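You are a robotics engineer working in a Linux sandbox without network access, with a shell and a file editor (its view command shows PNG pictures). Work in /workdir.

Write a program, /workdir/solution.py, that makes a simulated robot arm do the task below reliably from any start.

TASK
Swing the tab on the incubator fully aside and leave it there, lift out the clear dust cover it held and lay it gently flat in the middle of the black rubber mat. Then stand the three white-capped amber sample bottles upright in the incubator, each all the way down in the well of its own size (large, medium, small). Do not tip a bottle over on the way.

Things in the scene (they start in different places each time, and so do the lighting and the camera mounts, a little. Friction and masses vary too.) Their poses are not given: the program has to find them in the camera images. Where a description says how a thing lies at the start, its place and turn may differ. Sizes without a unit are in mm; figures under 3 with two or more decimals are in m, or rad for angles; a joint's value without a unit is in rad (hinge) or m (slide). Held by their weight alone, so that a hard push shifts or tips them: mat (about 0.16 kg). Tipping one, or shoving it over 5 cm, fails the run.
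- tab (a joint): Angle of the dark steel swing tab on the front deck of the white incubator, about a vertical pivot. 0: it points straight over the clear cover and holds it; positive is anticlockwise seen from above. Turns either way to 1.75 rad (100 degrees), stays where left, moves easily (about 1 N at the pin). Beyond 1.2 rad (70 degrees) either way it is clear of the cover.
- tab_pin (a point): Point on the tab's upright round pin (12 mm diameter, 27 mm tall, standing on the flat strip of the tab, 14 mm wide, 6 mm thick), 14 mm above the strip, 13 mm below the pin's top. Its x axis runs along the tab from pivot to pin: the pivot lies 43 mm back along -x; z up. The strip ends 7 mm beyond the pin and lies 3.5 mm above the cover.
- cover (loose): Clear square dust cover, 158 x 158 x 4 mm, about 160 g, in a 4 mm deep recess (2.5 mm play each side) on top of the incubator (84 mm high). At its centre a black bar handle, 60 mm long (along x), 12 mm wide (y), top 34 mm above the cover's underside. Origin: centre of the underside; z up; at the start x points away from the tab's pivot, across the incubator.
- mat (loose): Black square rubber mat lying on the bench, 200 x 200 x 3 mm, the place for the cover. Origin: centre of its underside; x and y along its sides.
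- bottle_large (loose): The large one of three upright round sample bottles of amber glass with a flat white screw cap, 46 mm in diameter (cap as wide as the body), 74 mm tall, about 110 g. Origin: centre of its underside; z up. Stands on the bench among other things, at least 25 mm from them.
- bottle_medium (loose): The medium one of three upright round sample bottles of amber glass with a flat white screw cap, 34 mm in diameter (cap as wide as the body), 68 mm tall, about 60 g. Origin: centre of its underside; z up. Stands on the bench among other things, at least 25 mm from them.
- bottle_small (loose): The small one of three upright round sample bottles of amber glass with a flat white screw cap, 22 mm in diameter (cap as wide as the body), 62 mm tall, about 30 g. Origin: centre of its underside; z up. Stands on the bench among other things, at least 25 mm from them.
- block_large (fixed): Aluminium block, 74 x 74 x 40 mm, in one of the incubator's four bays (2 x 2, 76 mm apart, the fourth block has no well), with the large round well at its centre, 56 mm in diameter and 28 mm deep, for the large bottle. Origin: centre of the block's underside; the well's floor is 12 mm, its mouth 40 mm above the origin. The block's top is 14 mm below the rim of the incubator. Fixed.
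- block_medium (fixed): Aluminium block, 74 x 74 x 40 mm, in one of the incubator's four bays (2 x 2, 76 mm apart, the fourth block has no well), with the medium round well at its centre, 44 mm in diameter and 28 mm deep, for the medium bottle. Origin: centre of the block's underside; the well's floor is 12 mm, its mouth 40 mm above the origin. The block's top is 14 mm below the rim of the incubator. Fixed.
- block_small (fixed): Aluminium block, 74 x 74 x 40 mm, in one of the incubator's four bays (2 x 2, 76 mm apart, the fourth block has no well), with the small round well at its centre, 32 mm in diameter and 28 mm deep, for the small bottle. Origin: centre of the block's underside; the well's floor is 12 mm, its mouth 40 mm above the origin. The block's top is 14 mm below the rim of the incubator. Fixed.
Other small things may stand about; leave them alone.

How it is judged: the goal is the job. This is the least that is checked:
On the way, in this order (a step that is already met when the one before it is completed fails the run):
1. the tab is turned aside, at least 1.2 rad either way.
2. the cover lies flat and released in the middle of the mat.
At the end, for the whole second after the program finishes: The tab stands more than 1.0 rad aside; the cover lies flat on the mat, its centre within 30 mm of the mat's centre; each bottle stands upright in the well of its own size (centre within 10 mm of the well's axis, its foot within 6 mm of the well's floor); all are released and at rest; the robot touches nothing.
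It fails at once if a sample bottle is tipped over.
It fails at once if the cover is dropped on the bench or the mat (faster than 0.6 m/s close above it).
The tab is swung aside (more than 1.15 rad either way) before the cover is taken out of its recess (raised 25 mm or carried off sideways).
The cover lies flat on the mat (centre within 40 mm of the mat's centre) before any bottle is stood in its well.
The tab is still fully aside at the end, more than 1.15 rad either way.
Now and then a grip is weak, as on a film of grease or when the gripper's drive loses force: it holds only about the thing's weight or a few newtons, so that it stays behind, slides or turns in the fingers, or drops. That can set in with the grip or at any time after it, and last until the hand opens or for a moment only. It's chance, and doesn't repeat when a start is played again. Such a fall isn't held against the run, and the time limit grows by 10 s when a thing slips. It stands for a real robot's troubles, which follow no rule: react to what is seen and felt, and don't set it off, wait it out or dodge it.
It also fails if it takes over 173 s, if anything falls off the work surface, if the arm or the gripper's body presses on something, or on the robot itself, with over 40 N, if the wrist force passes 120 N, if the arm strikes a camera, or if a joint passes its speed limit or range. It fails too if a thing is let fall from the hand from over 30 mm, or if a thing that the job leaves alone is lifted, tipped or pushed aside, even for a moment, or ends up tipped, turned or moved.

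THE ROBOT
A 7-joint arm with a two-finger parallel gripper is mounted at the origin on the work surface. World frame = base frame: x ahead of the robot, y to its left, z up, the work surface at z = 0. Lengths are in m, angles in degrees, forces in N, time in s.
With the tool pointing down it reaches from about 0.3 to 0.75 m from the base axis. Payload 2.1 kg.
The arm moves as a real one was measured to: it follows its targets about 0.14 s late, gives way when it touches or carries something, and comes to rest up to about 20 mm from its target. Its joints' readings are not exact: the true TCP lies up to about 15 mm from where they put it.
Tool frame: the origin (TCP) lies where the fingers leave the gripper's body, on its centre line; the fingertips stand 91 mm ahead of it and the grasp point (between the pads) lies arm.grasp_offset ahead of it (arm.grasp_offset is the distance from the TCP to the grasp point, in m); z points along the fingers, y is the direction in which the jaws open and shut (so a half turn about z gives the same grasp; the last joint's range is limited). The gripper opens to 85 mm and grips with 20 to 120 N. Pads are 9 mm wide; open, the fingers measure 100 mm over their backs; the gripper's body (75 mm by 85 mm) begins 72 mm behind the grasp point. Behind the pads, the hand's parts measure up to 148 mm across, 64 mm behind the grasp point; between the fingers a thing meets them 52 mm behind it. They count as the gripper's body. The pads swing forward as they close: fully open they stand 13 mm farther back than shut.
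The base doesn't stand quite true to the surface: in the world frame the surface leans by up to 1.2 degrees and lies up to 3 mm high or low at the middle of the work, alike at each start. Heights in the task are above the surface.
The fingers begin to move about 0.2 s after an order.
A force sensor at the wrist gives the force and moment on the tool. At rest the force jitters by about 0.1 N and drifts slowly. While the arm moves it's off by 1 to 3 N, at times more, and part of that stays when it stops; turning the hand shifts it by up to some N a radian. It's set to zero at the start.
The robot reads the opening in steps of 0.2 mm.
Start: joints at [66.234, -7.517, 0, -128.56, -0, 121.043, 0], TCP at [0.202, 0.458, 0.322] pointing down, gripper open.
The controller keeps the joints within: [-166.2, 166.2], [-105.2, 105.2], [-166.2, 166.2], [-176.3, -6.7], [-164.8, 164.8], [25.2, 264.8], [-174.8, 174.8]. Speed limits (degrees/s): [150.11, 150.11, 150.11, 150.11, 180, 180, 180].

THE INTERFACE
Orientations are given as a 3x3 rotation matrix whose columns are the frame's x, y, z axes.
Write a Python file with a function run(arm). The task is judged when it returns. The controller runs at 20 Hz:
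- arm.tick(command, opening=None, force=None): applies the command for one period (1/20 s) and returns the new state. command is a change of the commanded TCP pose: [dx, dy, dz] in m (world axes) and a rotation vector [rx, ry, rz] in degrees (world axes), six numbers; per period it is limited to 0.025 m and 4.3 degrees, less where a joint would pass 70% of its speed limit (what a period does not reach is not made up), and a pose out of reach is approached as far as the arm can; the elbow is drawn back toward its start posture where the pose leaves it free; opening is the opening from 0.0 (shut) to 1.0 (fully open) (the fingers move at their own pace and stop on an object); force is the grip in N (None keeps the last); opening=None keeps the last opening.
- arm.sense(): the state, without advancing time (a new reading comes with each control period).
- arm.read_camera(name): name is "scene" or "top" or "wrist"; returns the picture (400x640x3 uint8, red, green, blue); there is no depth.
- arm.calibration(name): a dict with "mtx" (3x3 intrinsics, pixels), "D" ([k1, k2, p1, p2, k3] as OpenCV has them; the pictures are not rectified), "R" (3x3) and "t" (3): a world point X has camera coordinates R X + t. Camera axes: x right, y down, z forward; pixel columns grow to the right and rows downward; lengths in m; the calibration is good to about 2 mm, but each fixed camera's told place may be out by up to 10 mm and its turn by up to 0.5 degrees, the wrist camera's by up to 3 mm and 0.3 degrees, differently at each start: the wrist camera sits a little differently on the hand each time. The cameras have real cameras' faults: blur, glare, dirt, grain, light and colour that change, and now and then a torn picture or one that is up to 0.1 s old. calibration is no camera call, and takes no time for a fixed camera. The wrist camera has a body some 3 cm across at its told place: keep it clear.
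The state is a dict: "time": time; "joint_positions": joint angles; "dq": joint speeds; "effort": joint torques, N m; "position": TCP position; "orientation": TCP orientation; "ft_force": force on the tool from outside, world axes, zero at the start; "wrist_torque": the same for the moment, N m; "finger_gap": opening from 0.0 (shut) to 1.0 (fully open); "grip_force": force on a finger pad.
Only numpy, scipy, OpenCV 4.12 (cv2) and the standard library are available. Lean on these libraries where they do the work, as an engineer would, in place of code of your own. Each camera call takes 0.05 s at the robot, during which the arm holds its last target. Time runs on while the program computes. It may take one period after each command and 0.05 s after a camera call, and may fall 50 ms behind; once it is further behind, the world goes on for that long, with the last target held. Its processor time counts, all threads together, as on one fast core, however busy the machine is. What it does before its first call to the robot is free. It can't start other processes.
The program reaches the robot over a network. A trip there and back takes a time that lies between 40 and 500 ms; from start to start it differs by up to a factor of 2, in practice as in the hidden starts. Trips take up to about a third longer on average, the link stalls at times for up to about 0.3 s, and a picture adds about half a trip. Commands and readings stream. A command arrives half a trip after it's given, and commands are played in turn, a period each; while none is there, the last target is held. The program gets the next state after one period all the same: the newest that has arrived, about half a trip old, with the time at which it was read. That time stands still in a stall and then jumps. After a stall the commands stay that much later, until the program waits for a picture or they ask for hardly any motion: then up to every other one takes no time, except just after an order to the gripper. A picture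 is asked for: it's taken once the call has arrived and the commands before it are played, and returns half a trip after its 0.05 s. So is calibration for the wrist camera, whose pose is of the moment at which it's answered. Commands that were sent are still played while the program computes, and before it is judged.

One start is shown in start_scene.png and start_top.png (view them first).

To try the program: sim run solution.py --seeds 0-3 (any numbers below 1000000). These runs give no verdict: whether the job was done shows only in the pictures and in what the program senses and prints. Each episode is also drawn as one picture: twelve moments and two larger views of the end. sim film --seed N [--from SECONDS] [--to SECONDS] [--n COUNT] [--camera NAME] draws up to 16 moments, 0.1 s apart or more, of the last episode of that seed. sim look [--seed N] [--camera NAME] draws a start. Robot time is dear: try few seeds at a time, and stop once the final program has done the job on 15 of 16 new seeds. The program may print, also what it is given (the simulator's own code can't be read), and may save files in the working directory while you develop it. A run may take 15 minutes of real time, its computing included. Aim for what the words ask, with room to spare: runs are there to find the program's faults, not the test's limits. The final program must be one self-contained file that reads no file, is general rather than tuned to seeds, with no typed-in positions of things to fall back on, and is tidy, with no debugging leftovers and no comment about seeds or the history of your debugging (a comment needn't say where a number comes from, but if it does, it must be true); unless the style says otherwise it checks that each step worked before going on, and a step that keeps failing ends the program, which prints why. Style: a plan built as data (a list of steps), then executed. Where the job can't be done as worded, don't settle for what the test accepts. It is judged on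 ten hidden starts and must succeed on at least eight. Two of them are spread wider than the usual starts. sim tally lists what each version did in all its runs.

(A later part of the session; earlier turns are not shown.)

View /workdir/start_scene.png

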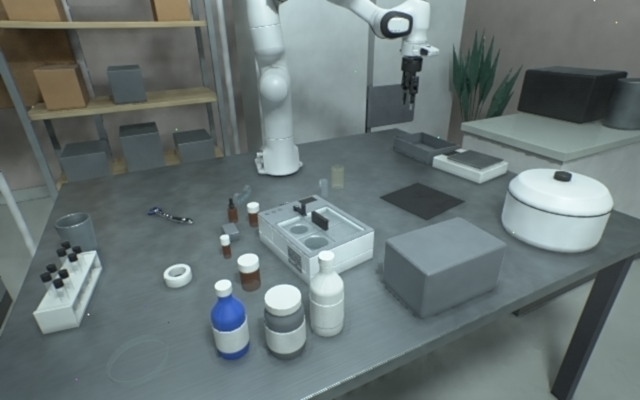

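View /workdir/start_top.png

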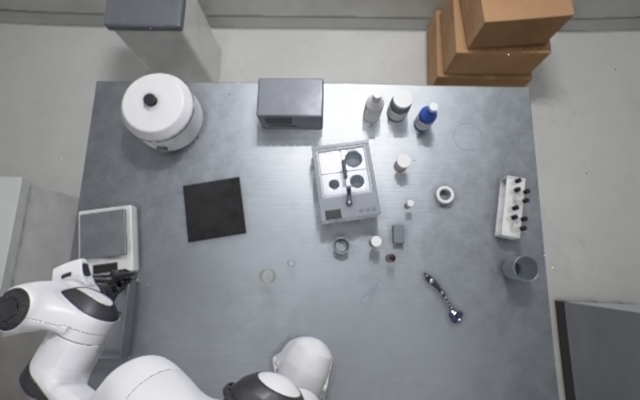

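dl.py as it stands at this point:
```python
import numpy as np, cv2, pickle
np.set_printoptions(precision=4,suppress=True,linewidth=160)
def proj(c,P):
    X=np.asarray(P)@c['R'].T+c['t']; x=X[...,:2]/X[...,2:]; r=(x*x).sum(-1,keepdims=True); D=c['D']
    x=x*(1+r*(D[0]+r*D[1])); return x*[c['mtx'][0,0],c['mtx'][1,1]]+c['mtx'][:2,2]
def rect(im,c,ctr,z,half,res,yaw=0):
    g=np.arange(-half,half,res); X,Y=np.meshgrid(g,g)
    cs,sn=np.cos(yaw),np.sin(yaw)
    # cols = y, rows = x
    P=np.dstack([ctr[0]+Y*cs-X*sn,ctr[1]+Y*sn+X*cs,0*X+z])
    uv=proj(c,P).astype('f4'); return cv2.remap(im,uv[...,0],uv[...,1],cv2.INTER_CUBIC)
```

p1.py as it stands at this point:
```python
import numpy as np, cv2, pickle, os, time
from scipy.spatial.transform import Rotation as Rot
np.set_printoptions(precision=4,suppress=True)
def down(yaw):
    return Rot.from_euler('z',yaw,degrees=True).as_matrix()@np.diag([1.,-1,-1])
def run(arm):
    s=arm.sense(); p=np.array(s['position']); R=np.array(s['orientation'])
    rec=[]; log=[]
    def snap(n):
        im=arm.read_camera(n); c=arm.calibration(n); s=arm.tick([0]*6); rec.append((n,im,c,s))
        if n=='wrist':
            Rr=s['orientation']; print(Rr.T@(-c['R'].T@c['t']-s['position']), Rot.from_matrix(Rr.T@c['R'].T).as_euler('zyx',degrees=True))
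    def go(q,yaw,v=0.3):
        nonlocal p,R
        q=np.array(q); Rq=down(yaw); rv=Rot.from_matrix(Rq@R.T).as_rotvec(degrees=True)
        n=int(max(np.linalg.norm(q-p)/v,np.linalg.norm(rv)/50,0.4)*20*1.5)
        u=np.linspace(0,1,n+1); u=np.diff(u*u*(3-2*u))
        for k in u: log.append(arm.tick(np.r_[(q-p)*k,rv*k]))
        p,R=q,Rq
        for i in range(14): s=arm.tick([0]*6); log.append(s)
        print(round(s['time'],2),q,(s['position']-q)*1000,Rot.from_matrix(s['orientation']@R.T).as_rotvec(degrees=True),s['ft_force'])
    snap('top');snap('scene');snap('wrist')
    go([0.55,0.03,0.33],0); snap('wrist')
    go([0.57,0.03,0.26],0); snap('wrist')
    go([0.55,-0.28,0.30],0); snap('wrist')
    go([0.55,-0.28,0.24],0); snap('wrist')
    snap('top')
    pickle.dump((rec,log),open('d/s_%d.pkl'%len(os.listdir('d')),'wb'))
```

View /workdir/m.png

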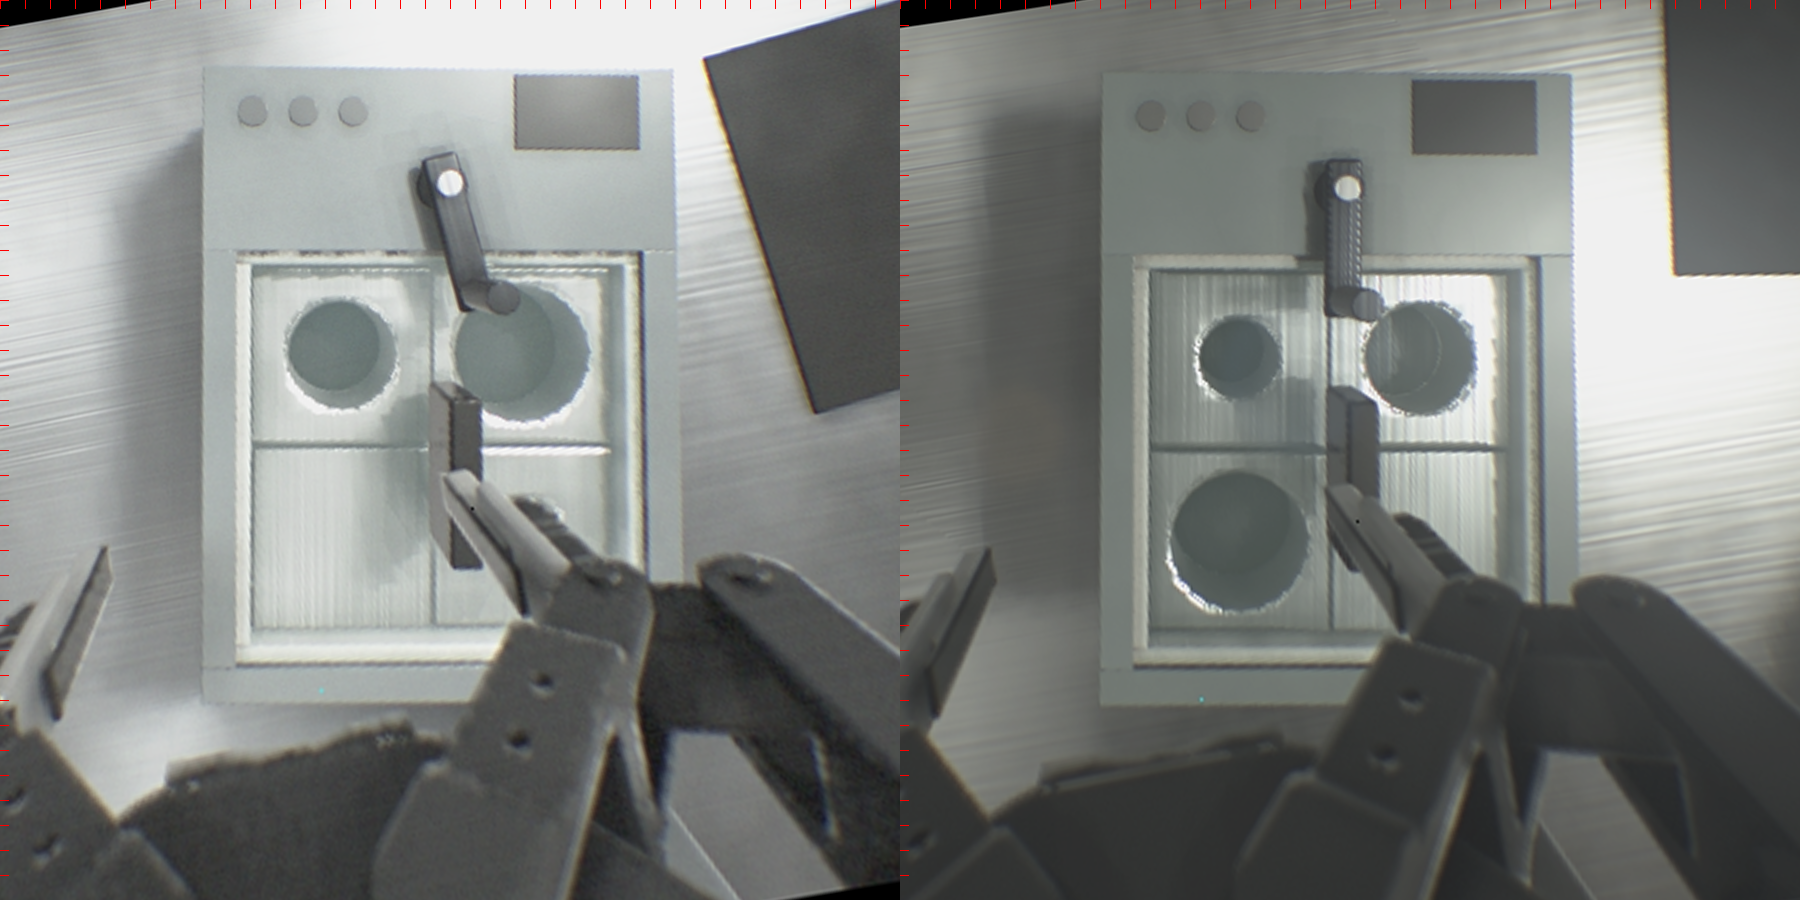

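```bash
cd /workdir; mkdir -p L; for s in $(seq 100 131); do f=$(sim look --seed $s --camera top | awk '{print $2}'); mv $f L/top_$s.png; done; python -c "
import cv2,numpy as np
im=[cv2.imread(f'L/top_{i}.png')[60:330,110:540] for i in range(100,124)]
cv2.imwrite('m.png',np.vstack([np.hstack(im[i:i+4]) for i in range(0,24,4)]))
import pickle
rec,log=pickle.load(open('d/s_0.pkl','rb'))
cv2.imwrite('m2.png',cv2.resize(rec[1][1],None,fx=2.5,fy=2.5,interpolation=cv2.INTER_CUBIC)[...,::-1])"
```

View /workdir/m.png

View /workdir/m2.png

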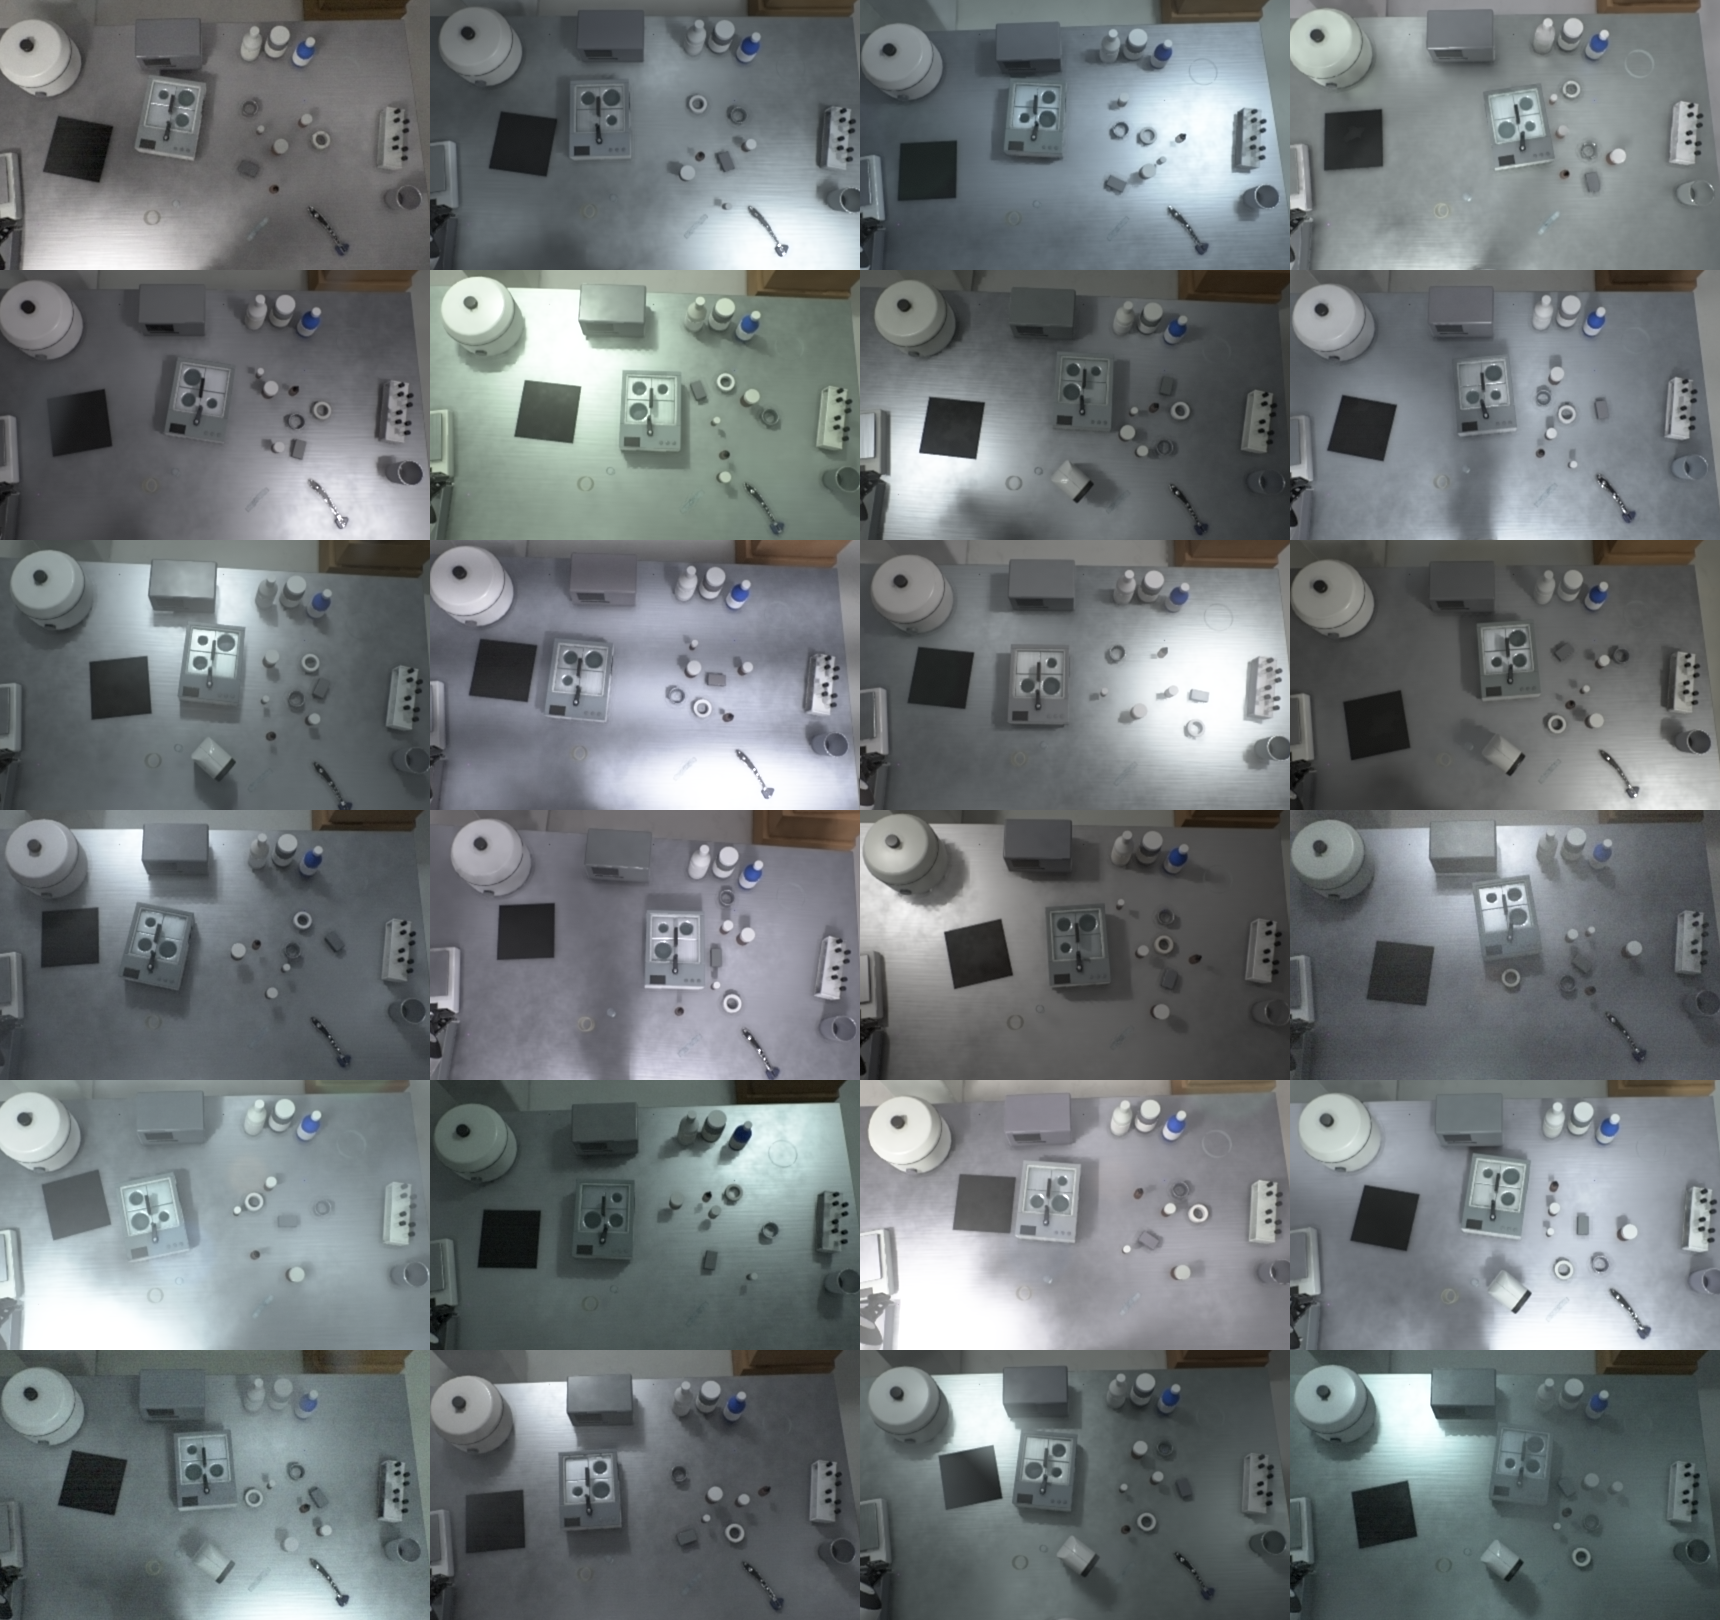

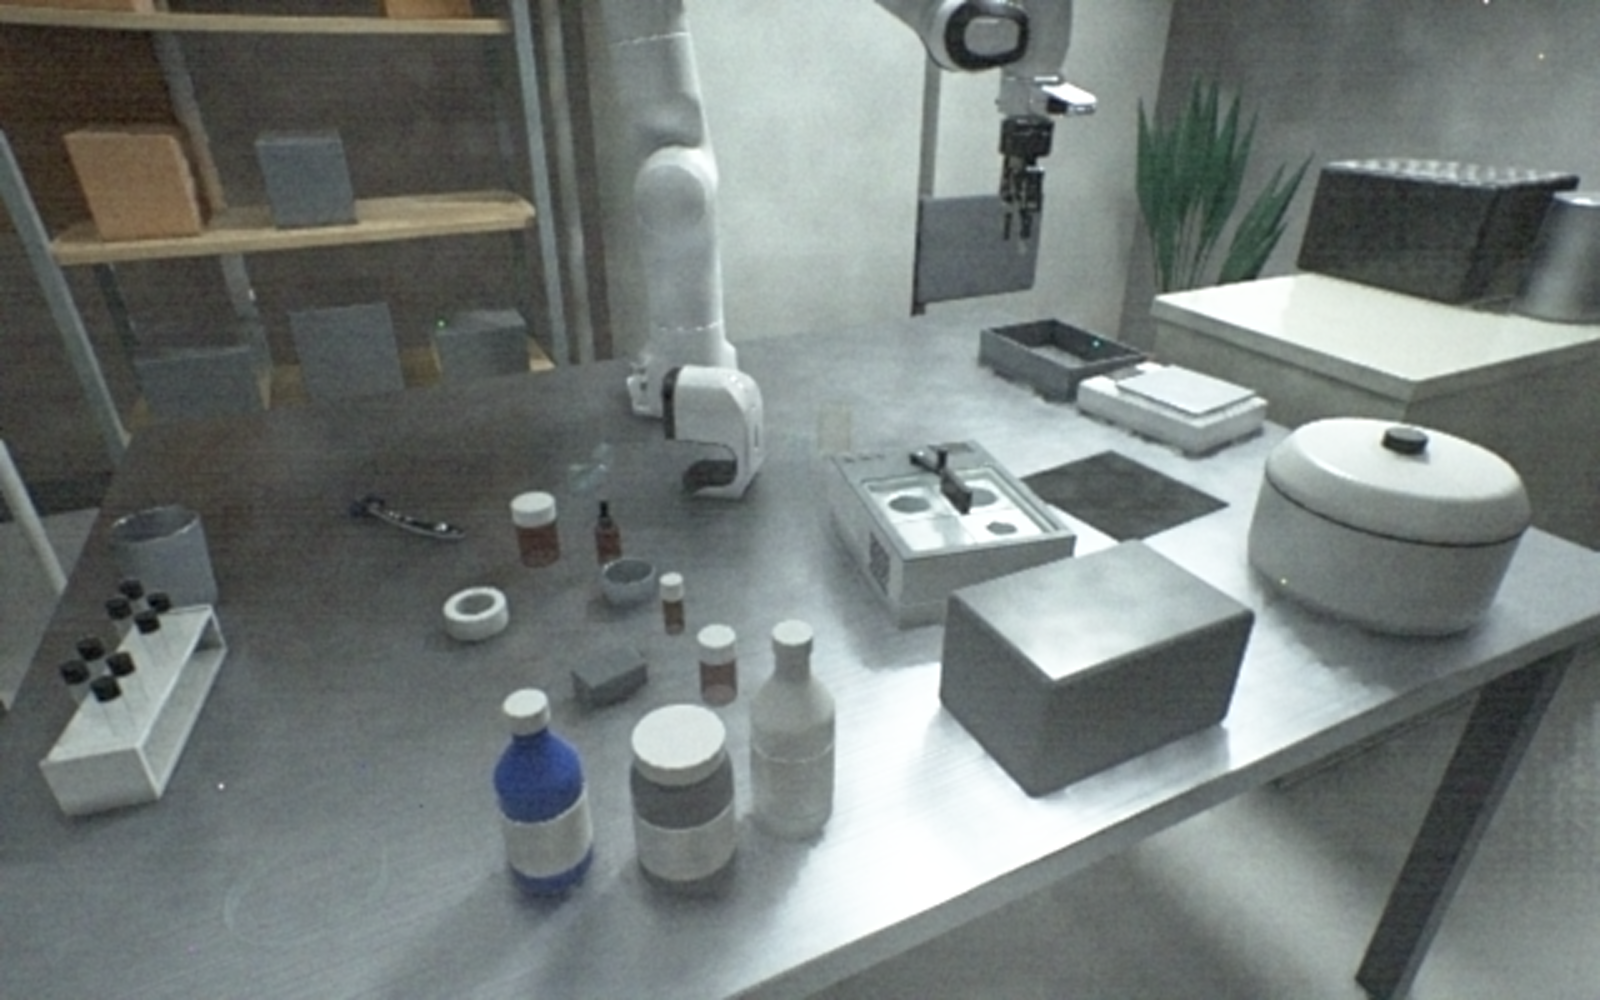

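```bash
cd /workdir; cat > vis.py <<'E'
import cv2
import numpy as np
from scipy.optimize import least_squares
from scipy.spatial.transform import Rotation

cv2.setNumThreads(1)

# ---------------------------------------------------------------- dimensions (m)
RIM, BLOCK_TOP, WELL_FLOOR = 0.084, 0.070, 0.042
BODY = (-0.154, 0.095, -0.095, 0.095)        # incubator outline about the middle of its bays
RECESS = (-0.0815, 0.0815, -0.0815, 0.0815)
DISPLAY = (-0.151, -0.121, 0.030, 0.080)
BUTTONS = [(-0.137, -0.075), (-0.137, -0.055), (-0.137, -0.035)]
BAYS = [(x, y) for x in (-0.038, 0.038) for y in (-0.038, 0.038)]
PIVOT_X, TAB_ARM, STRIP_TOP, PIN_TOP = -0.109, 0.043, 0.0935, 0.1205
HANDLE = (-0.030, 0.030, -0.006, 0.006)
HANDLE_TOP, COVER_SEAT = 0.034, 0.080
MAT = (-0.1, 0.1, -0.1, 0.1)
MAT_TOP = 0.003
UP = np.array([0.0, 0.0, 1.0])


# ---------------------------------------------------------------- poses
def pose(p=(0, 0, 0), rotvec=(0, 0, 0)):
    T = np.eye(4)
    T[:3, :3] = Rotation.from_rotvec(rotvec).as_matrix()
    T[:3, 3] = p
    return T


def flat(x, y, z=0.0, yaw=0.0):
    return pose((x, y, z), (0, 0, yaw))


def apply(T, P):
    return np.asarray(P, float) @ T[:3, :3].T + T[:3, 3]


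def yaw_of(T):
    return np.arctan2(T[1, 0], T[0, 0])


def wrap(angle, period=2 * np.pi):
    return (angle + period / 2) % period - period / 2


# ---------------------------------------------------------------- pictures
class View:
    """A picture with its camera model; `hand` and `gap` are given for the wrist camera."""

    def __init__(self, image, calib, camera, hand=None, gap=None):
        self.image = image.astype(np.float32)
        self.K, self.D = np.array(calib["mtx"], float), np.array(calib["D"], float)
        self.camera, self.hand, self.gap = camera, hand, gap
        self.tone = np.log(cv2.GaussianBlur(self.image, (0, 0), 0.6) + 25.0)

    def project(self, P):
        X = (np.asarray(P, float) - self.camera[:3, 3]) @ self.camera[:3, :3]
        x = X[..., :2] / np.maximum(X[..., 2:], 1e-3)
        r2 = np.minimum((x * x).sum(-1, keepdims=True), 2.5)
        return x * (1 + r2 * (self.D[0] + r2 * self.D[1])) * self.K.diagonal()[:2] + self.K[:2, 2]

    def hit(self, uv, z):
        """Where the ray through a pixel meets the height z."""
        x = cv2.undistortPoints(np.array([[uv]], float), self.K, self.D).ravel()
        ray = self.camera[:3, :3] @ np.append(x, 1.0)
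        return self.camera[:3, 3] + ray * (z - self.camera[2, 3]) / ray[2]

    def sees(self, P):
        """Which points lie in the picture and are not behind the gripper."""
        uv = self.project(P)
        h, w = self.image.shape[:2]
        ok = (uv[..., 0] > 3) & (uv[..., 0] < w - 4) & (uv[..., 1] > 3) & (uv[..., 1] < h - 4)
        if self.hand is None:
            return ok
        to_hand = np.linalg.inv(self.hand)
        eye = apply(to_hand, self.camera[:3, 3])
        ray = apply(to_hand, P) - eye
        tip = finger_length(self.gap)
        for x, reach, inner, outer in ((-0.006, tip + 0.005, -0.004, 0.013), (0.006, tip + 0.005, -0.004, 0.013),
                                       (-0.014, tip - 0.030, -0.012, 0.050), (-0.020, 0.015, -1.0, 1.0)):
            k = (x - eye[0]) / np.maximum(ray[..., 0], 1e-6)
            y = np.abs(eye[1] + k * ray[..., 1]) - self.gap / 2
            ok &= ~((k < 1) & (eye[2] + k * ray[..., 2] < reach) & (y > inner) & (y < outer))
        return ok

    def sample(self, layer, uv):
        grid = uv.reshape(-1, uv.shape[-2], 2).astype(np.float32)
        out = cv2.remap(layer, grid, None, cv2.INTER_LINEAR, borderMode=cv2.BORDER_REPLICATE)
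        return out.reshape(uv.shape[:-1] + layer.shape[2:])


def finger_length(gap):
    """From the TCP to the fingertips: the pads swing back as they open."""
    return 0.091 - 0.013 * (gap / 0.085) ** 2


# ---------------------------------------------------------------- edge models
# A model is an array of short edge pieces (piece, point, xyz) and a shade for each piece:
# -1 where the inside of the outline is the darker side, +1 the brighter, 0 either.
POINTS = 6


def pieces(points, shade):
    points = np.asarray(points, float).reshape(-1, POINTS, 3)
    return points, np.full(len(points), shade)


def join(*models):
    return np.concatenate([m[0] for m in models]), np.concatenate([m[1] for m in models])


def line(a, b, shade=0, piece=0.025):
    a, b = np.array(a, float), np.array(b, float)
    n = POINTS * max(1, round(np.linalg.norm(b - a) / piece))
    return pieces(a + np.outer((np.arange(n) + 0.5) / n, b - a), shade)


def rectangle(box, z, shade=0, piece=0.025):
    x0, x1, y0, y1 = box
    c = [(x0, y0, z), (x1, y0, z), (x1, y1, z), (x0, y1, z)]
    return join(*[line(c[i], c[(i + 1) % 4], shade, piece) for i in range(4)])


def circle(x, y, z, r, shade=0, count=8, start=0.0, sweep=2 * np.pi):
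    a = start + sweep * (np.arange(count * POINTS) + 0.5) / (count * POINTS)
    return pieces(np.column_stack([x + r * np.cos(a), y + r * np.sin(a), np.full(len(a), z)]), shade)


def edge_profiles(view, points, shade, offsets):
    """Contrast across each piece, shifted by each offset (pixels); also its pixels and normals."""
    uv = view.project(points)
    along = np.gradient(uv, axis=1)
    along /= np.linalg.norm(along, axis=-1, keepdims=True) + 1e-9
    inward = np.stack([along[..., 1], -along[..., 0]], -1)
    at = uv[:, :, None] + inward[:, :, None] * offsets[:, None]
    half = 0.75 * inward[:, :, None]
    step = (view.sample(view.tone, at + half) - view.sample(view.tone, at - half)).mean(1)
    signed = np.maximum(step.mean(-1) * shade[:, None], 0)
    return np.where(shade[:, None] == 0, np.sqrt((step ** 2).mean(-1)), signed), uv, inward


def fit_edges(model, start, spread, reaches):
    """Moves a model onto the edges in the pictures.

    model(x) lists (view, world points, shades). `spread` is how far each parameter is
    trusted to lie from `start`. Returns the parameters and the share of pieces on an edge.
    """
    start, spread = np.array(start, float), np.array(spread, float)
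    x, share = start.copy(), 0.0
    for reach in reaches:
        offsets = np.arange(-reach - 0.5, reach + 0.75, 0.5)
        found, visible = [], 0
        for view, points, shade in model(x):
            contrast, uv, inward = edge_profiles(view, points, shade, offsets)
            best = 1 + np.argmax((contrast * np.exp(-0.5 * (offsets / reach) ** 2))[:, 1:-1], 1)
            rows = np.arange(len(best))
            best = np.clip(best - 1 + np.argmax([contrast[rows, best + k] for k in (-1, 0, 1)], 0), 1, len(offsets) - 2)
            a, b, c = (contrast[rows, best + k] for k in (-1, 0, 1))
            shift = offsets[best] + 0.25 * np.clip((c - a) / np.maximum(2 * b - a - c, 1e-6), -1, 1)
            seen = view.sees(points).all(1)
            weight = seen * (b > 0.012) * (b >= np.maximum(a, c)) * np.minimum(b / 0.06, 1) ** 0.5
            found.append((uv + inward * shift[:, None, None], inward, weight))
            visible += seen.sum()

        def misses(x):
            return np.concatenate([((view.project(points) - uv) * inward).sum(-1).mean(1)
                                   for (view, points, _), (uv, inward, _) in zip(model(x), found)])

        weight = np.concatenate([f[2] for f in found])
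        miss = misses(x)
        slope = np.column_stack([(misses(x + d) - miss) * 100 for d in np.diag(spread / 100)])
        here, scale = (x - start) / spread, 0.25 + 0.1 * reach

        def residuals(u):
            e = (miss + slope @ (u - here)) / scale
            return np.append(weight * np.sign(e) * np.sqrt(np.log1p(e * e)), 0.7 * u)

        u = least_squares(residuals, here, method="lm", max_nfev=200).x
        x = start + u * spread
        share = np.sum((np.abs(miss + slope @ (u - here)) < 0.9) & (weight > 0)) / max(visible, 8)
    return x, share


INCUBATOR = join(rectangle(BODY, RIM), rectangle(DISPLAY, RIM, -1, 0.012), rectangle(RECESS, RIM),
                 *[circle(x, y, RIM + 0.001, 0.006, 0, 4) for x, y in BUTTONS],
                 circle(PIVOT_X, 0, STRIP_TOP + 0.002, 0.005, 1, 4))


def match_outline(view, model, centre, half, cell, yaws):
    """Best places for a model in a square of the bench: a list of (score, x, y, yaw)."""
    points, shade = model
    z = np.median(points[..., 2])
    g = np.arange(-half, half, cell)
    X, Y = np.meshgrid(centre[0] + g, centre[1] + g, indexing="ij")
    ground = np.dstack([X, Y, np.full(X.shape, z)])
    plan = cv2.GaussianBlur(view.sample(view.tone, view.project(ground)).mean(-1), (0, 0), 0.8)
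    gx, gy = np.gradient(plan)
    size = np.hypot(gx, gy) + 1e-9
    strength = size / (size + 0.02) * view.sees(ground)
    gx, gy = gx / size, gy / size
    fields = [(f * strength).astype(np.float32) for f in (gx, gy, gx * gx - gy * gy, 2 * gx * gy)]
    fields = [cv2.GaussianBlur(f, (0, 0), 0.7) for f in fields]
    k = int(np.hypot(points[..., 0], points[..., 1]).max() / cell) + 2
    out = []
    for yaw in yaws:
        P = apply(flat(0, 0, 0, yaw), points)[..., :2]
        t = np.gradient(P, axis=1)
        length = np.linalg.norm(t, axis=-1)
        nx, ny, s = -t[..., 1] / length, t[..., 0] / length, shade[:, None]
        cells = np.round(P / cell).astype(int) + k
        score = 0
        for field, w in zip(fields, (s * nx, s * ny, (s == 0) * (nx * nx - ny * ny), (s == 0) * 2 * nx * ny)):
            if w.any():
                kernel = np.zeros((2 * k + 1, 2 * k + 1), np.float32)
                np.add.at(kernel, (cells[..., 0], cells[..., 1]), w / length.size)
                score = score + cv2.filter2D(field, -1, kernel, borderType=cv2.BORDER_CONSTANT)
        i = np.unravel_index(np.argmax(score), score.shape)
        out.append((float(score[i]), X[i], Y[i], yaw))
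    return sorted(out, reverse=True)
E
cat > t1.py <<'E'
from vis import *; from dl import *; import time
rec,log=pickle.load(open('d/s_0.pkl','rb'))
def cam(c):
    T=np.eye(4);T[:3,:3]=c['R'].T;T[:3,3]=-c['R'].T@c['t'];return T
c=rec[0][2]
COARSE=join(rectangle(BODY,RIM),rectangle(DISPLAY,RIM,-1,0.012),rectangle(RECESS,RIM),rectangle(HANDLE,0.1,-1,0.012),rectangle((-0.12,-0.06,-0.007,0.007),0.09,-1,0.02))
MATM=rectangle(MAT,MAT_TOP,-1)
out=[]
for s in range(100,132):
    im=cv2.imread(f'L/top_{s}.png')[...,::-1].copy(); v=View(im,c,cam(c))
    t=time.process_time()
    r=match_outline(v,COARSE,(0.45,0),0.65,0.004,np.radians(np.arange(-90,91,4)))
    m=match_outline(v,MATM,(0.45,0),0.65,0.005,np.radians(np.arange(-45,45,4)))
    alt=[a for a in r if np.hypot(a[1]-r[0][1],a[2]-r[0][2])>0.03]; alm=[a for a in m if np.hypot(a[1]-m[0][1],a[2]-m[0][2])>0.05]
    print(s,np.array(r[0]),round(alt[0][0],2),np.array(m[0]),alm and round(alm[0][0],2),round(time.process_time()-t,2))
    for M,b in((COARSE,r[0]),(MATM,m[0])):
        for u in v.project(apply(flat(b[1],b[2],0,b[3]),M[0][:,2])): cv2.circle(im,(int(u[0]),int(u[1])),0,(255,0,0),1)
    out.append(im[100:290,110:400])
cv2.imwrite('m.png',np.vstack([np.hstack(out[i:i+6]) for i in range(0,30,6)])[...,::-1])
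E
python t1.py
```

View /workdir/m.png

```text
100 [ 0.6278  0.62    0.054  -0.1745] 0.37 [ 0.8706  0.505   0.375  -0.2269] [] 4.25
101 [0.512  0.612  0.066  0.0349] 0.34 [ 0.8746  0.52    0.325  -0.1571] 0.34 4.18
102 [ 0.5369  0.624   0.042  -0.0349] 0.38 [ 0.825   0.43    0.405  -0.0175] 0.36 4.41
103 [ 0.5558  0.584  -0.122   0.1047] 0.34 [0.8718 0.535  0.425  0.0524] [] 4.53
104 [ 0.571   0.576  -0.042  -0.1745] 0.28 [0.8152 0.49   0.37   0.192 ] [] 4.61
105 [ 0.5693  0.54   -0.098  -0.0349] 0.32 [ 0.8788  0.525   0.24   -0.1571] 0.37 4.43
106 [ 0.479   0.604  -0.114  -0.1047] 0.39 [ 0.8431  0.475   0.325  -0.1571] 0.4 4.37
107 [ 0.5494  0.592  -0.014   0.0349] 0.39 [ 0.8605  0.475   0.395  -0.2269] 0.48 4.42
108 [ 0.5177  0.592  -0.078  -0.1745] 0.32 [0.8727 0.505  0.235  0.0524] 0.42 4.76
109 [ 0.5733  0.548   0.126  -0.1047] 0.38 [ 0.8842  0.57    0.395  -0.1571] 0.41 4.18
110 [ 0.5339  0.532   0.034  -0.0349] 0.37 [ 0.8557  0.545   0.365  -0.1571] 0.33 4.29
111 [ 0.6288  0.608  -0.09    0.0349] 0.35 [0.8642 0.385  0.345  0.192 ] 0.32 4.39
112 [ 0.5641  0.556   0.098  -0.2443] 0.3 [0.8393 0.58   0.405  0.0524] 0.42 4.18
113 [ 0.5917  0.544  -0.178  -0.0349] 0.35 [ 0.8651  0.6     0.32   -0.0175] 0.35 4.29
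114 [ 0.5528  0.556  -0.086   0.0349] 0.32 [0.898 0.52  0.245 0.192] 0.54 4.34
115 [ 0.5186  0.648  -0.086   0.1047] 0.29 [ 0.847   0.455   0.265  -0.1571] 0.35 4.9
116 [0.509  0.556  0.126  0.1745] 0.26 [0.8041 0.59   0.385  0.2618] 0.33 4.37
117 [ 0.5281  0.548   0.05   -0.0349] 0.36 [ 0.8784  0.47    0.37   -0.0175] 0.36 4.53
118 [ 0.5813  0.608  -0.002  -0.1047] 0.31 [ 0.8385  0.59    0.22   -0.0873] 0.34 4.6
119 [ 0.6457  0.62   -0.058  -0.1745] 0.39 [ 0.876   0.54    0.32   -0.2269] [] 4.32
120 [ 0.6358  0.608  -0.05    0.0349] 0.33 [ 0.8742  0.56    0.33   -0.2269] 0.38 4.64
121 [0.5901 0.548  0.098  0.0349] 0.37 [0.8218 0.43   0.415  0.0524] 0.44 4.9
122 [ 0.5207  0.612   0.01   -0.1047] 0.34 [0.8231 0.575  0.27   0.192 ] 0.51 5.04
123 [ 0.4408  0.628  -0.146  -0.1745] 0.38 [0.8726 0.45   0.32   0.192 ] 0.38 5.11
124 [ 0.5599  0.56   -0.046   0.1047] 0.35 [ 0.8581  0.475   0.32   -0.1571] [] 4.43
125 [ 0.5438  0.652   0.046  -0.1047] 0.32 [0.8338 0.55   0.375  0.192 ] 0.4 4.42
126 [0.5769 0.556  0.114  0.1745] 0.42 [0.8735 0.575  0.38   0.1222] 0.36 4.24
127 [ 0.5094  0.608  -0.134   0.1745] 0.35 [ 0.8578  0.535   0.32   -0.0873] 0.41 4.33
128 [ 0.5887  0.58   -0.07   -0.0349] 0.35 [0.8808 0.405  0.25   0.192 ] 0.39 4.43
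129 [0.5588 0.612  0.038  0.1745] 0.38 [ 0.8241  0.45    0.38   -0.0175] 0.47 4.46
130 [ 0.4952  0.524  -0.038  -0.0349] 0.39 [ 0.8311  0.37    0.32   -0.1571] 0.4 4.71
131 [ 0.5513  0.6     0.058  -0.1745] 0.33 [ 0.858   0.425   0.34   -0.2269] [] 4.64
```

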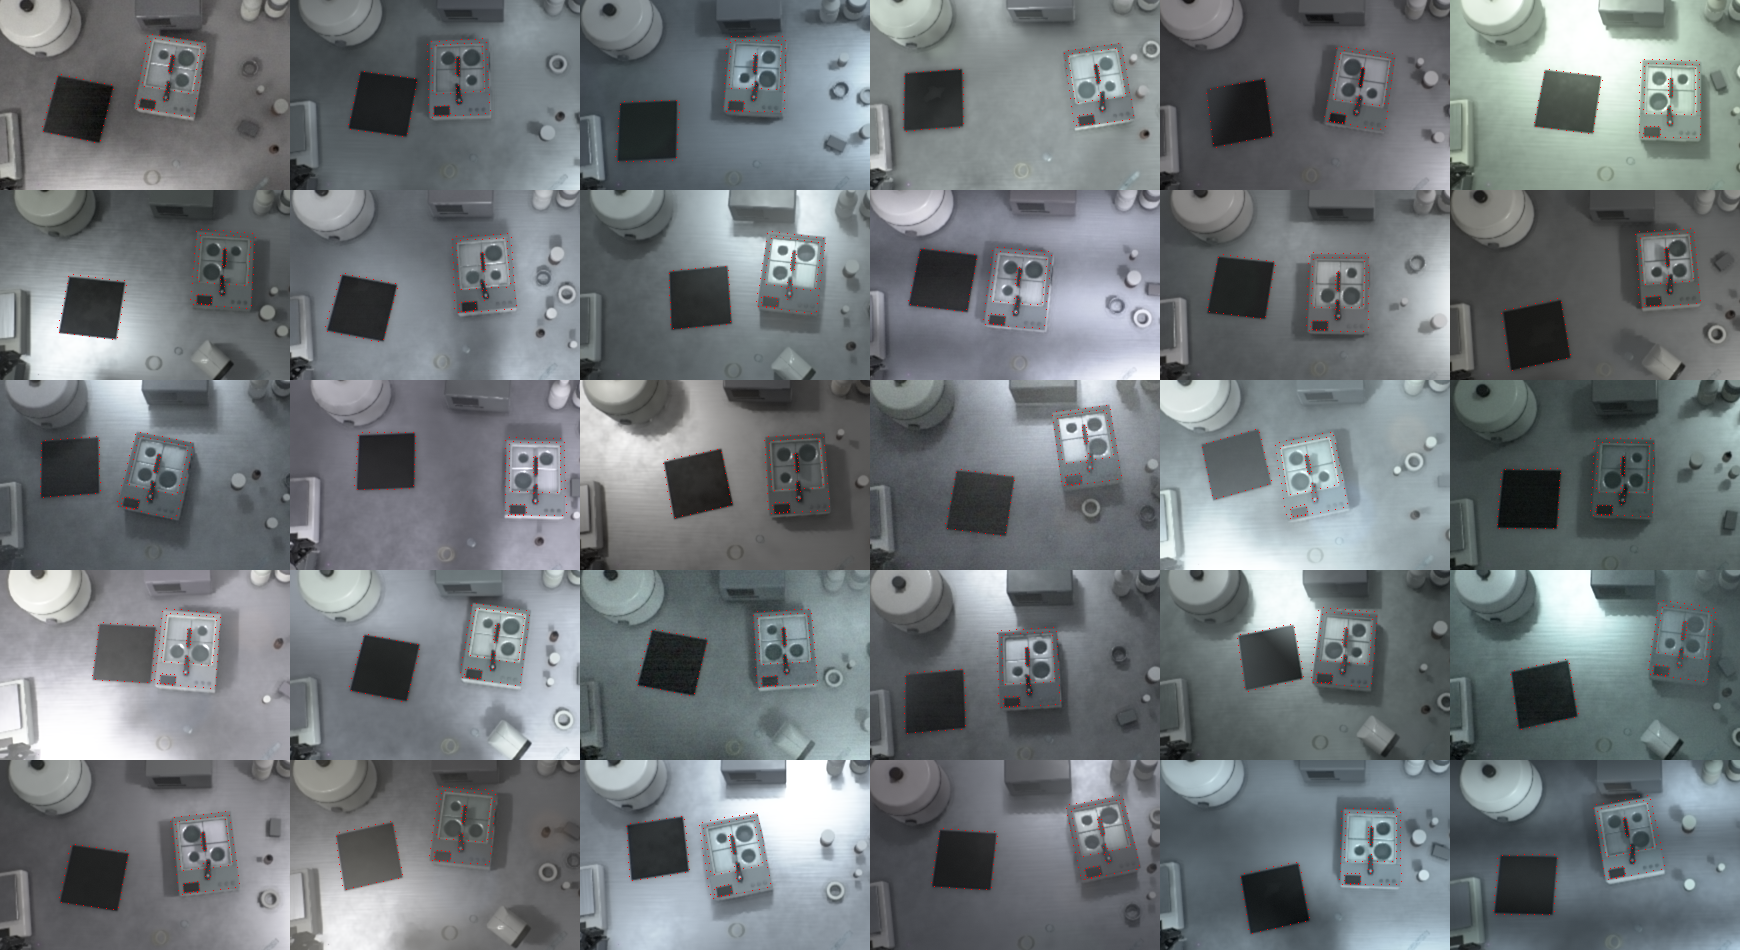

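```bash
cd /workdir; python - <<'E'
s=open('vis.py').read()
a=s.index('def match_outline')
s=s[:a]+'''def match_outline(view, model, centre, half, cell, yaws):
    """The best place for a model in a rectangle of the bench: (score, x, y, yaw)."""
    points, shade = model
    X, Y = np.meshgrid(*[c + np.arange(-h, h, cell) for c, h in zip(centre, half)], indexing="ij")
    ground = np.dstack([X, Y, np.full(X.shape, np.median(points[..., 2]))])
    plan = cv2.GaussianBlur(view.sample(view.tone, view.project(ground)).mean(-1), (0, 0), 0.8)
    gx, gy = np.gradient(plan)
    size = np.hypot(gx, gy) + 1e-9
    strength = size / (size + 0.02) * view.sees(ground)
    gx, gy = gx / size, gy / size
    fields = [cv2.GaussianBlur((f * strength).astype(np.float32), (0, 0), 0.7)
              for f in (gx, gy, gx * gx - gy * gy, 2 * gx * gy)]
    margin = int(np.abs(points[..., :2]).max() / cell)
    shape = [fft.next_fast_len(n + margin, real=True) for n in X.shape]
    spectra = fft.rfft2(np.array(fields), shape)
    best = []
    for yaw in yaws:
        P = apply(flat(0, 0, 0, yaw), points)[..., :2]
        t = np.gradient(P, axis=1)
        t /= np.linalg.norm(t, axis=-1, keepdims=True)
        nx, ny, s = -t[..., 1], t[..., 0], shade[:, None]
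        i, j = np.moveaxis(np.round(-P / cell).astype(int) % shape, -1, 0)
        kernels = np.zeros([4] + shape, np.float32)
        for kernel, w in zip(kernels, (s * nx, s * ny, (s == 0) * (nx * nx - ny * ny), (s == 0) * 2 * nx * ny)):
            np.add.at(kernel, (i, j), w / nx.size)
        score = fft.irfft2((spectra * fft.rfft2(kernels)).sum(0), shape)[:X.shape[0], :X.shape[1]]
        at = np.unravel_index(np.argmax(score), score.shape)
        best.append((float(score[at]), X[at], Y[at], yaw))
    return max(best)


COARSE = join(rectangle(BODY, RIM), rectangle(DISPLAY, RIM, -1, 0.012), rectangle(RECESS, RIM),
              rectangle(HANDLE, 0.1, -1, 0.012), rectangle((-0.12, -0.06, -0.007, 0.007), 0.09, -1, 0.02))
MATM = rectangle(MAT, MAT_TOP, -1)
'''
s=s.replace('from scipy.opt','from scipy import fft\nfrom scipy.opt')
open('vis.py','w').write(s)
E
cat > p2_tail.py <<'E'
import pickle,os,time
np.set_printoptions(precision=2,suppress=True)
def down(yaw):
    return Rotation.from_euler('z',yaw).as_matrix()@np.diag([1.,-1,-1])
def cam(c):
    T=np.eye(4);T[:3,:3]=c['R'].T;T[:3,3]=-c['R'].T@c['t'];return T
def run(arm):
    s=arm.sense(); p=np.array(s['position']); R=np.array(s['orientation'])
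    rec=[]; log=[]; bias=np.zeros(6)
    def tick(c,**k):
        s=arm.tick(c,**k); log.append((np.array(c),s,p.copy(),R.copy())); return s
    def snap(n):
        im=arm.read_camera(n); c=arm.calibration(n); s=tick([0]*6); rec.append((n,im,c,s))
    def err(s): return np.r_[p-s['position'],Rotation.from_matrix(R@s['orientation'].T).as_rotvec(degrees=True)]
    def go(q,yaw,v=0.3,w=14):
        nonlocal p,R
        q=np.array(q); Rq=down(yaw); rv=Rotation.from_matrix(Rq@R.T).as_rotvec(degrees=True)
        n=int(max(np.linalg.norm(q-p)/v,np.linalg.norm(rv)/50,0.3)*20*1.5)
        u=np.linspace(0,1,n+1); u=np.diff(u*u*(3-2*u)); d=q-p
        for k in u:
            p=p+d*k; R=Rotation.from_rotvec(rv*k,degrees=True).as_matrix()@R
            tick(np.r_[d*k,rv*k])
        for i in range(w): s=tick([0]*6)
        print('go',round(s['time'],2),err(s)*[1e3,1e3,1e3,1,1,1])
    def integ(n,g):
        for i in range(n):
            s=tick(err(arm.sense())*g)
            if i%5==4: print('   ',err(s)*[1e3,1e3,1e3,1,1,1])
    snap('top')
    t=time.process_time()
    _,x,y,yaw=match_outline(View(rec[0][1],rec[0][2],cam(rec[0][2])),COARSE,(0.55,0),(0.4,0.65),0.004,np.radians(np.arange(-90,91,4)))
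    print(x,y,yaw,time.process_time()-t)
    I=flat(x,y,0,yaw)
    go(apply(I,(0.0,0,0.30)),yaw); snap('wrist')
    go(apply(I,(-0.03,0.03,0.30)),yaw+np.pi/2); snap('wrist')
    go(apply(I,(-0.03,-0.03,0.30)),yaw-np.pi/2); snap('wrist')
    go(apply(I,(0.0,0,0.30)),yaw); snap('wrist')
    integ(30,0.1); snap('wrist')
    go(apply(I,(0.0,0,0.24)),yaw,0.06); snap('wrist')
    integ(30,0.1)
    go(apply(I,(-0.066,0,0.24)),yaw,0.1); snap('wrist')
    integ(30,0.15);snap('wrist')
    for b in (-20,-45):
        b=np.radians(b); go([0.6*np.cos(b),0.6*np.sin(b),0.36],b); snap('wrist')
    for g in (0.6,0.3,0):
        for i in range(20): s=tick([0]*6,opening=g,force=40); print(round(s['finger_gap'],3),round(s['grip_force'],1),end='; ')
        print(); snap('wrist')
    pickle.dump((rec,log,I),open('d/s_%d.pkl'%len(os.listdir('d')),'wb'))
E
cat vis.py p2_tail.py > p2.py; sim run p2.py --seeds 102
```

```text
seed 102: ran (40.58 s, 0.14 s of it while the program computed)
  peaks (forces smoothed over 0.04 s; joint_speed as a share of its limit): {'wrist_N': 1.23, 'joint_speed': 0.27}
  printed:
    0.6300000000000004 0.0500000000000006 -0.03490658503988659 0.6107969830000001
    go 4.03 [ 2.52  1.25  3.93  0.38  0.51 -1.08]
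    go 7.97 [-7.14 -3.54  6.2  -0.85 -0.69  1.02]
    go 14.71 [-6.46  1.27  6.41  0.54 -0.96 -1.04]
    go 18.73 [ 3.63 -1.97  2.96 -0.82  0.44  0.94]
        [ 3.63 -1.96  2.92 -0.82  0.44  0.87]
        [ 2.91 -1.68  1.58 -0.7   0.25  0.54]
        [ 1.11 -0.74  0.12 -0.39  0.07  0.16]
        [-0.49  0.66 -0.3  -0.16 -0.04 -0.04]
        [-1.27  1.3  -0.15 -0.04 -0.08 -0.1 ]
        [-1.31  0.97 -0.08  0.02 -0.08 -0.14]
    go 23.49 [-3.42  0.38 -2.51  0.33 -1.15 -0.21]
        [-3.55  0.44 -2.53  0.37 -1.11 -0.21]
        [-4.23  0.37 -0.8   0.33 -0.65 -0.21]
        [-4.    0.31  2.72  0.3  -0.23 -0.22]
        [-3.65  0.29  5.01  0.28 -0.02 -0.23]
        [-3.24  0.33  5.09  0.28  0.04 -0.23]
        [-2.1   0.44  2.4   0.27  0.19 -0.22]
    go 27.13 [ 1.66  1.64 -1.93  0.47 -0.06 -0.97]
        [ 1.6   1.63 -1.95  0.47 -0.04 -0.97]
        [ 1.34  1.6  -1.86  0.46  0.07 -0.77]
        [ 1.21  1.44 -1.59  0.45  0.17 -0.23]
        [ 1.32  0.64 -1.41  0.25  0.17  0.2 ]
        [ 1.4  -0.07 -1.4  -0.02  0.15  0.42]
        [ 1.42 -0.38 -1.4  -0.13  0.13  0.51]
    go 31.7 [ 3.98 -4.62  4.23  0.48  0.76  1.09]
    go 34.16 [ 2.38 -6.58  4.31  0.57  0.46  0.73]
    1.0 0.0; 1.0 0.0; 1.0 0.0; 1.0 0.0; 1.0 0.0; 1.0 0.0; 1.0 0.0; 0.915 0.0; 0.828 0.0; 0.756 0.0; 0.696 0.0; 0.604 0.0; 0.601 0.0; 0.601 0.0; 0.601 0.0; 0.601 0.0; 0.601 0.0; 0.601 0.0; 0.601 0.0; 0.601 0.0; 
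    0.601 0.0; 0.601 0.0; 0.601 0.0; 0.601 0.0; 0.601 0.0; 0.601 0.0; 0.594 0.0; 0.531 0.0; 0.444 0.0; 0.369 0.0; 0.309 0.0; 0.299 0.0; 0.299 0.0; 0.299 0.0; 0.299 0.0; 0.299 0.0; 0.299 0.0; 0.299 0.0; 0.299 0.0; 0.299 0.0; 
    0.299 0.0; 0.299 0.0; 0.299 0.0; 0.299 0.0; 0.299 0.0; 0.299 0.0; 0.299 0.0; 0.284 0.0; 0.187 0.0; 0.07 0.0; 0.002 0.0; 0.0 0.0; 0.0 0.0; 0.0 0.0; 0.0 0.0; 0.0 0.0; 0.0 0.0; 0.0 0.0; 0.0 0.0; 0.0 0.0; 
seed 102 drawn, picture: /workdir/pics/film_5_102.png
1 run
```

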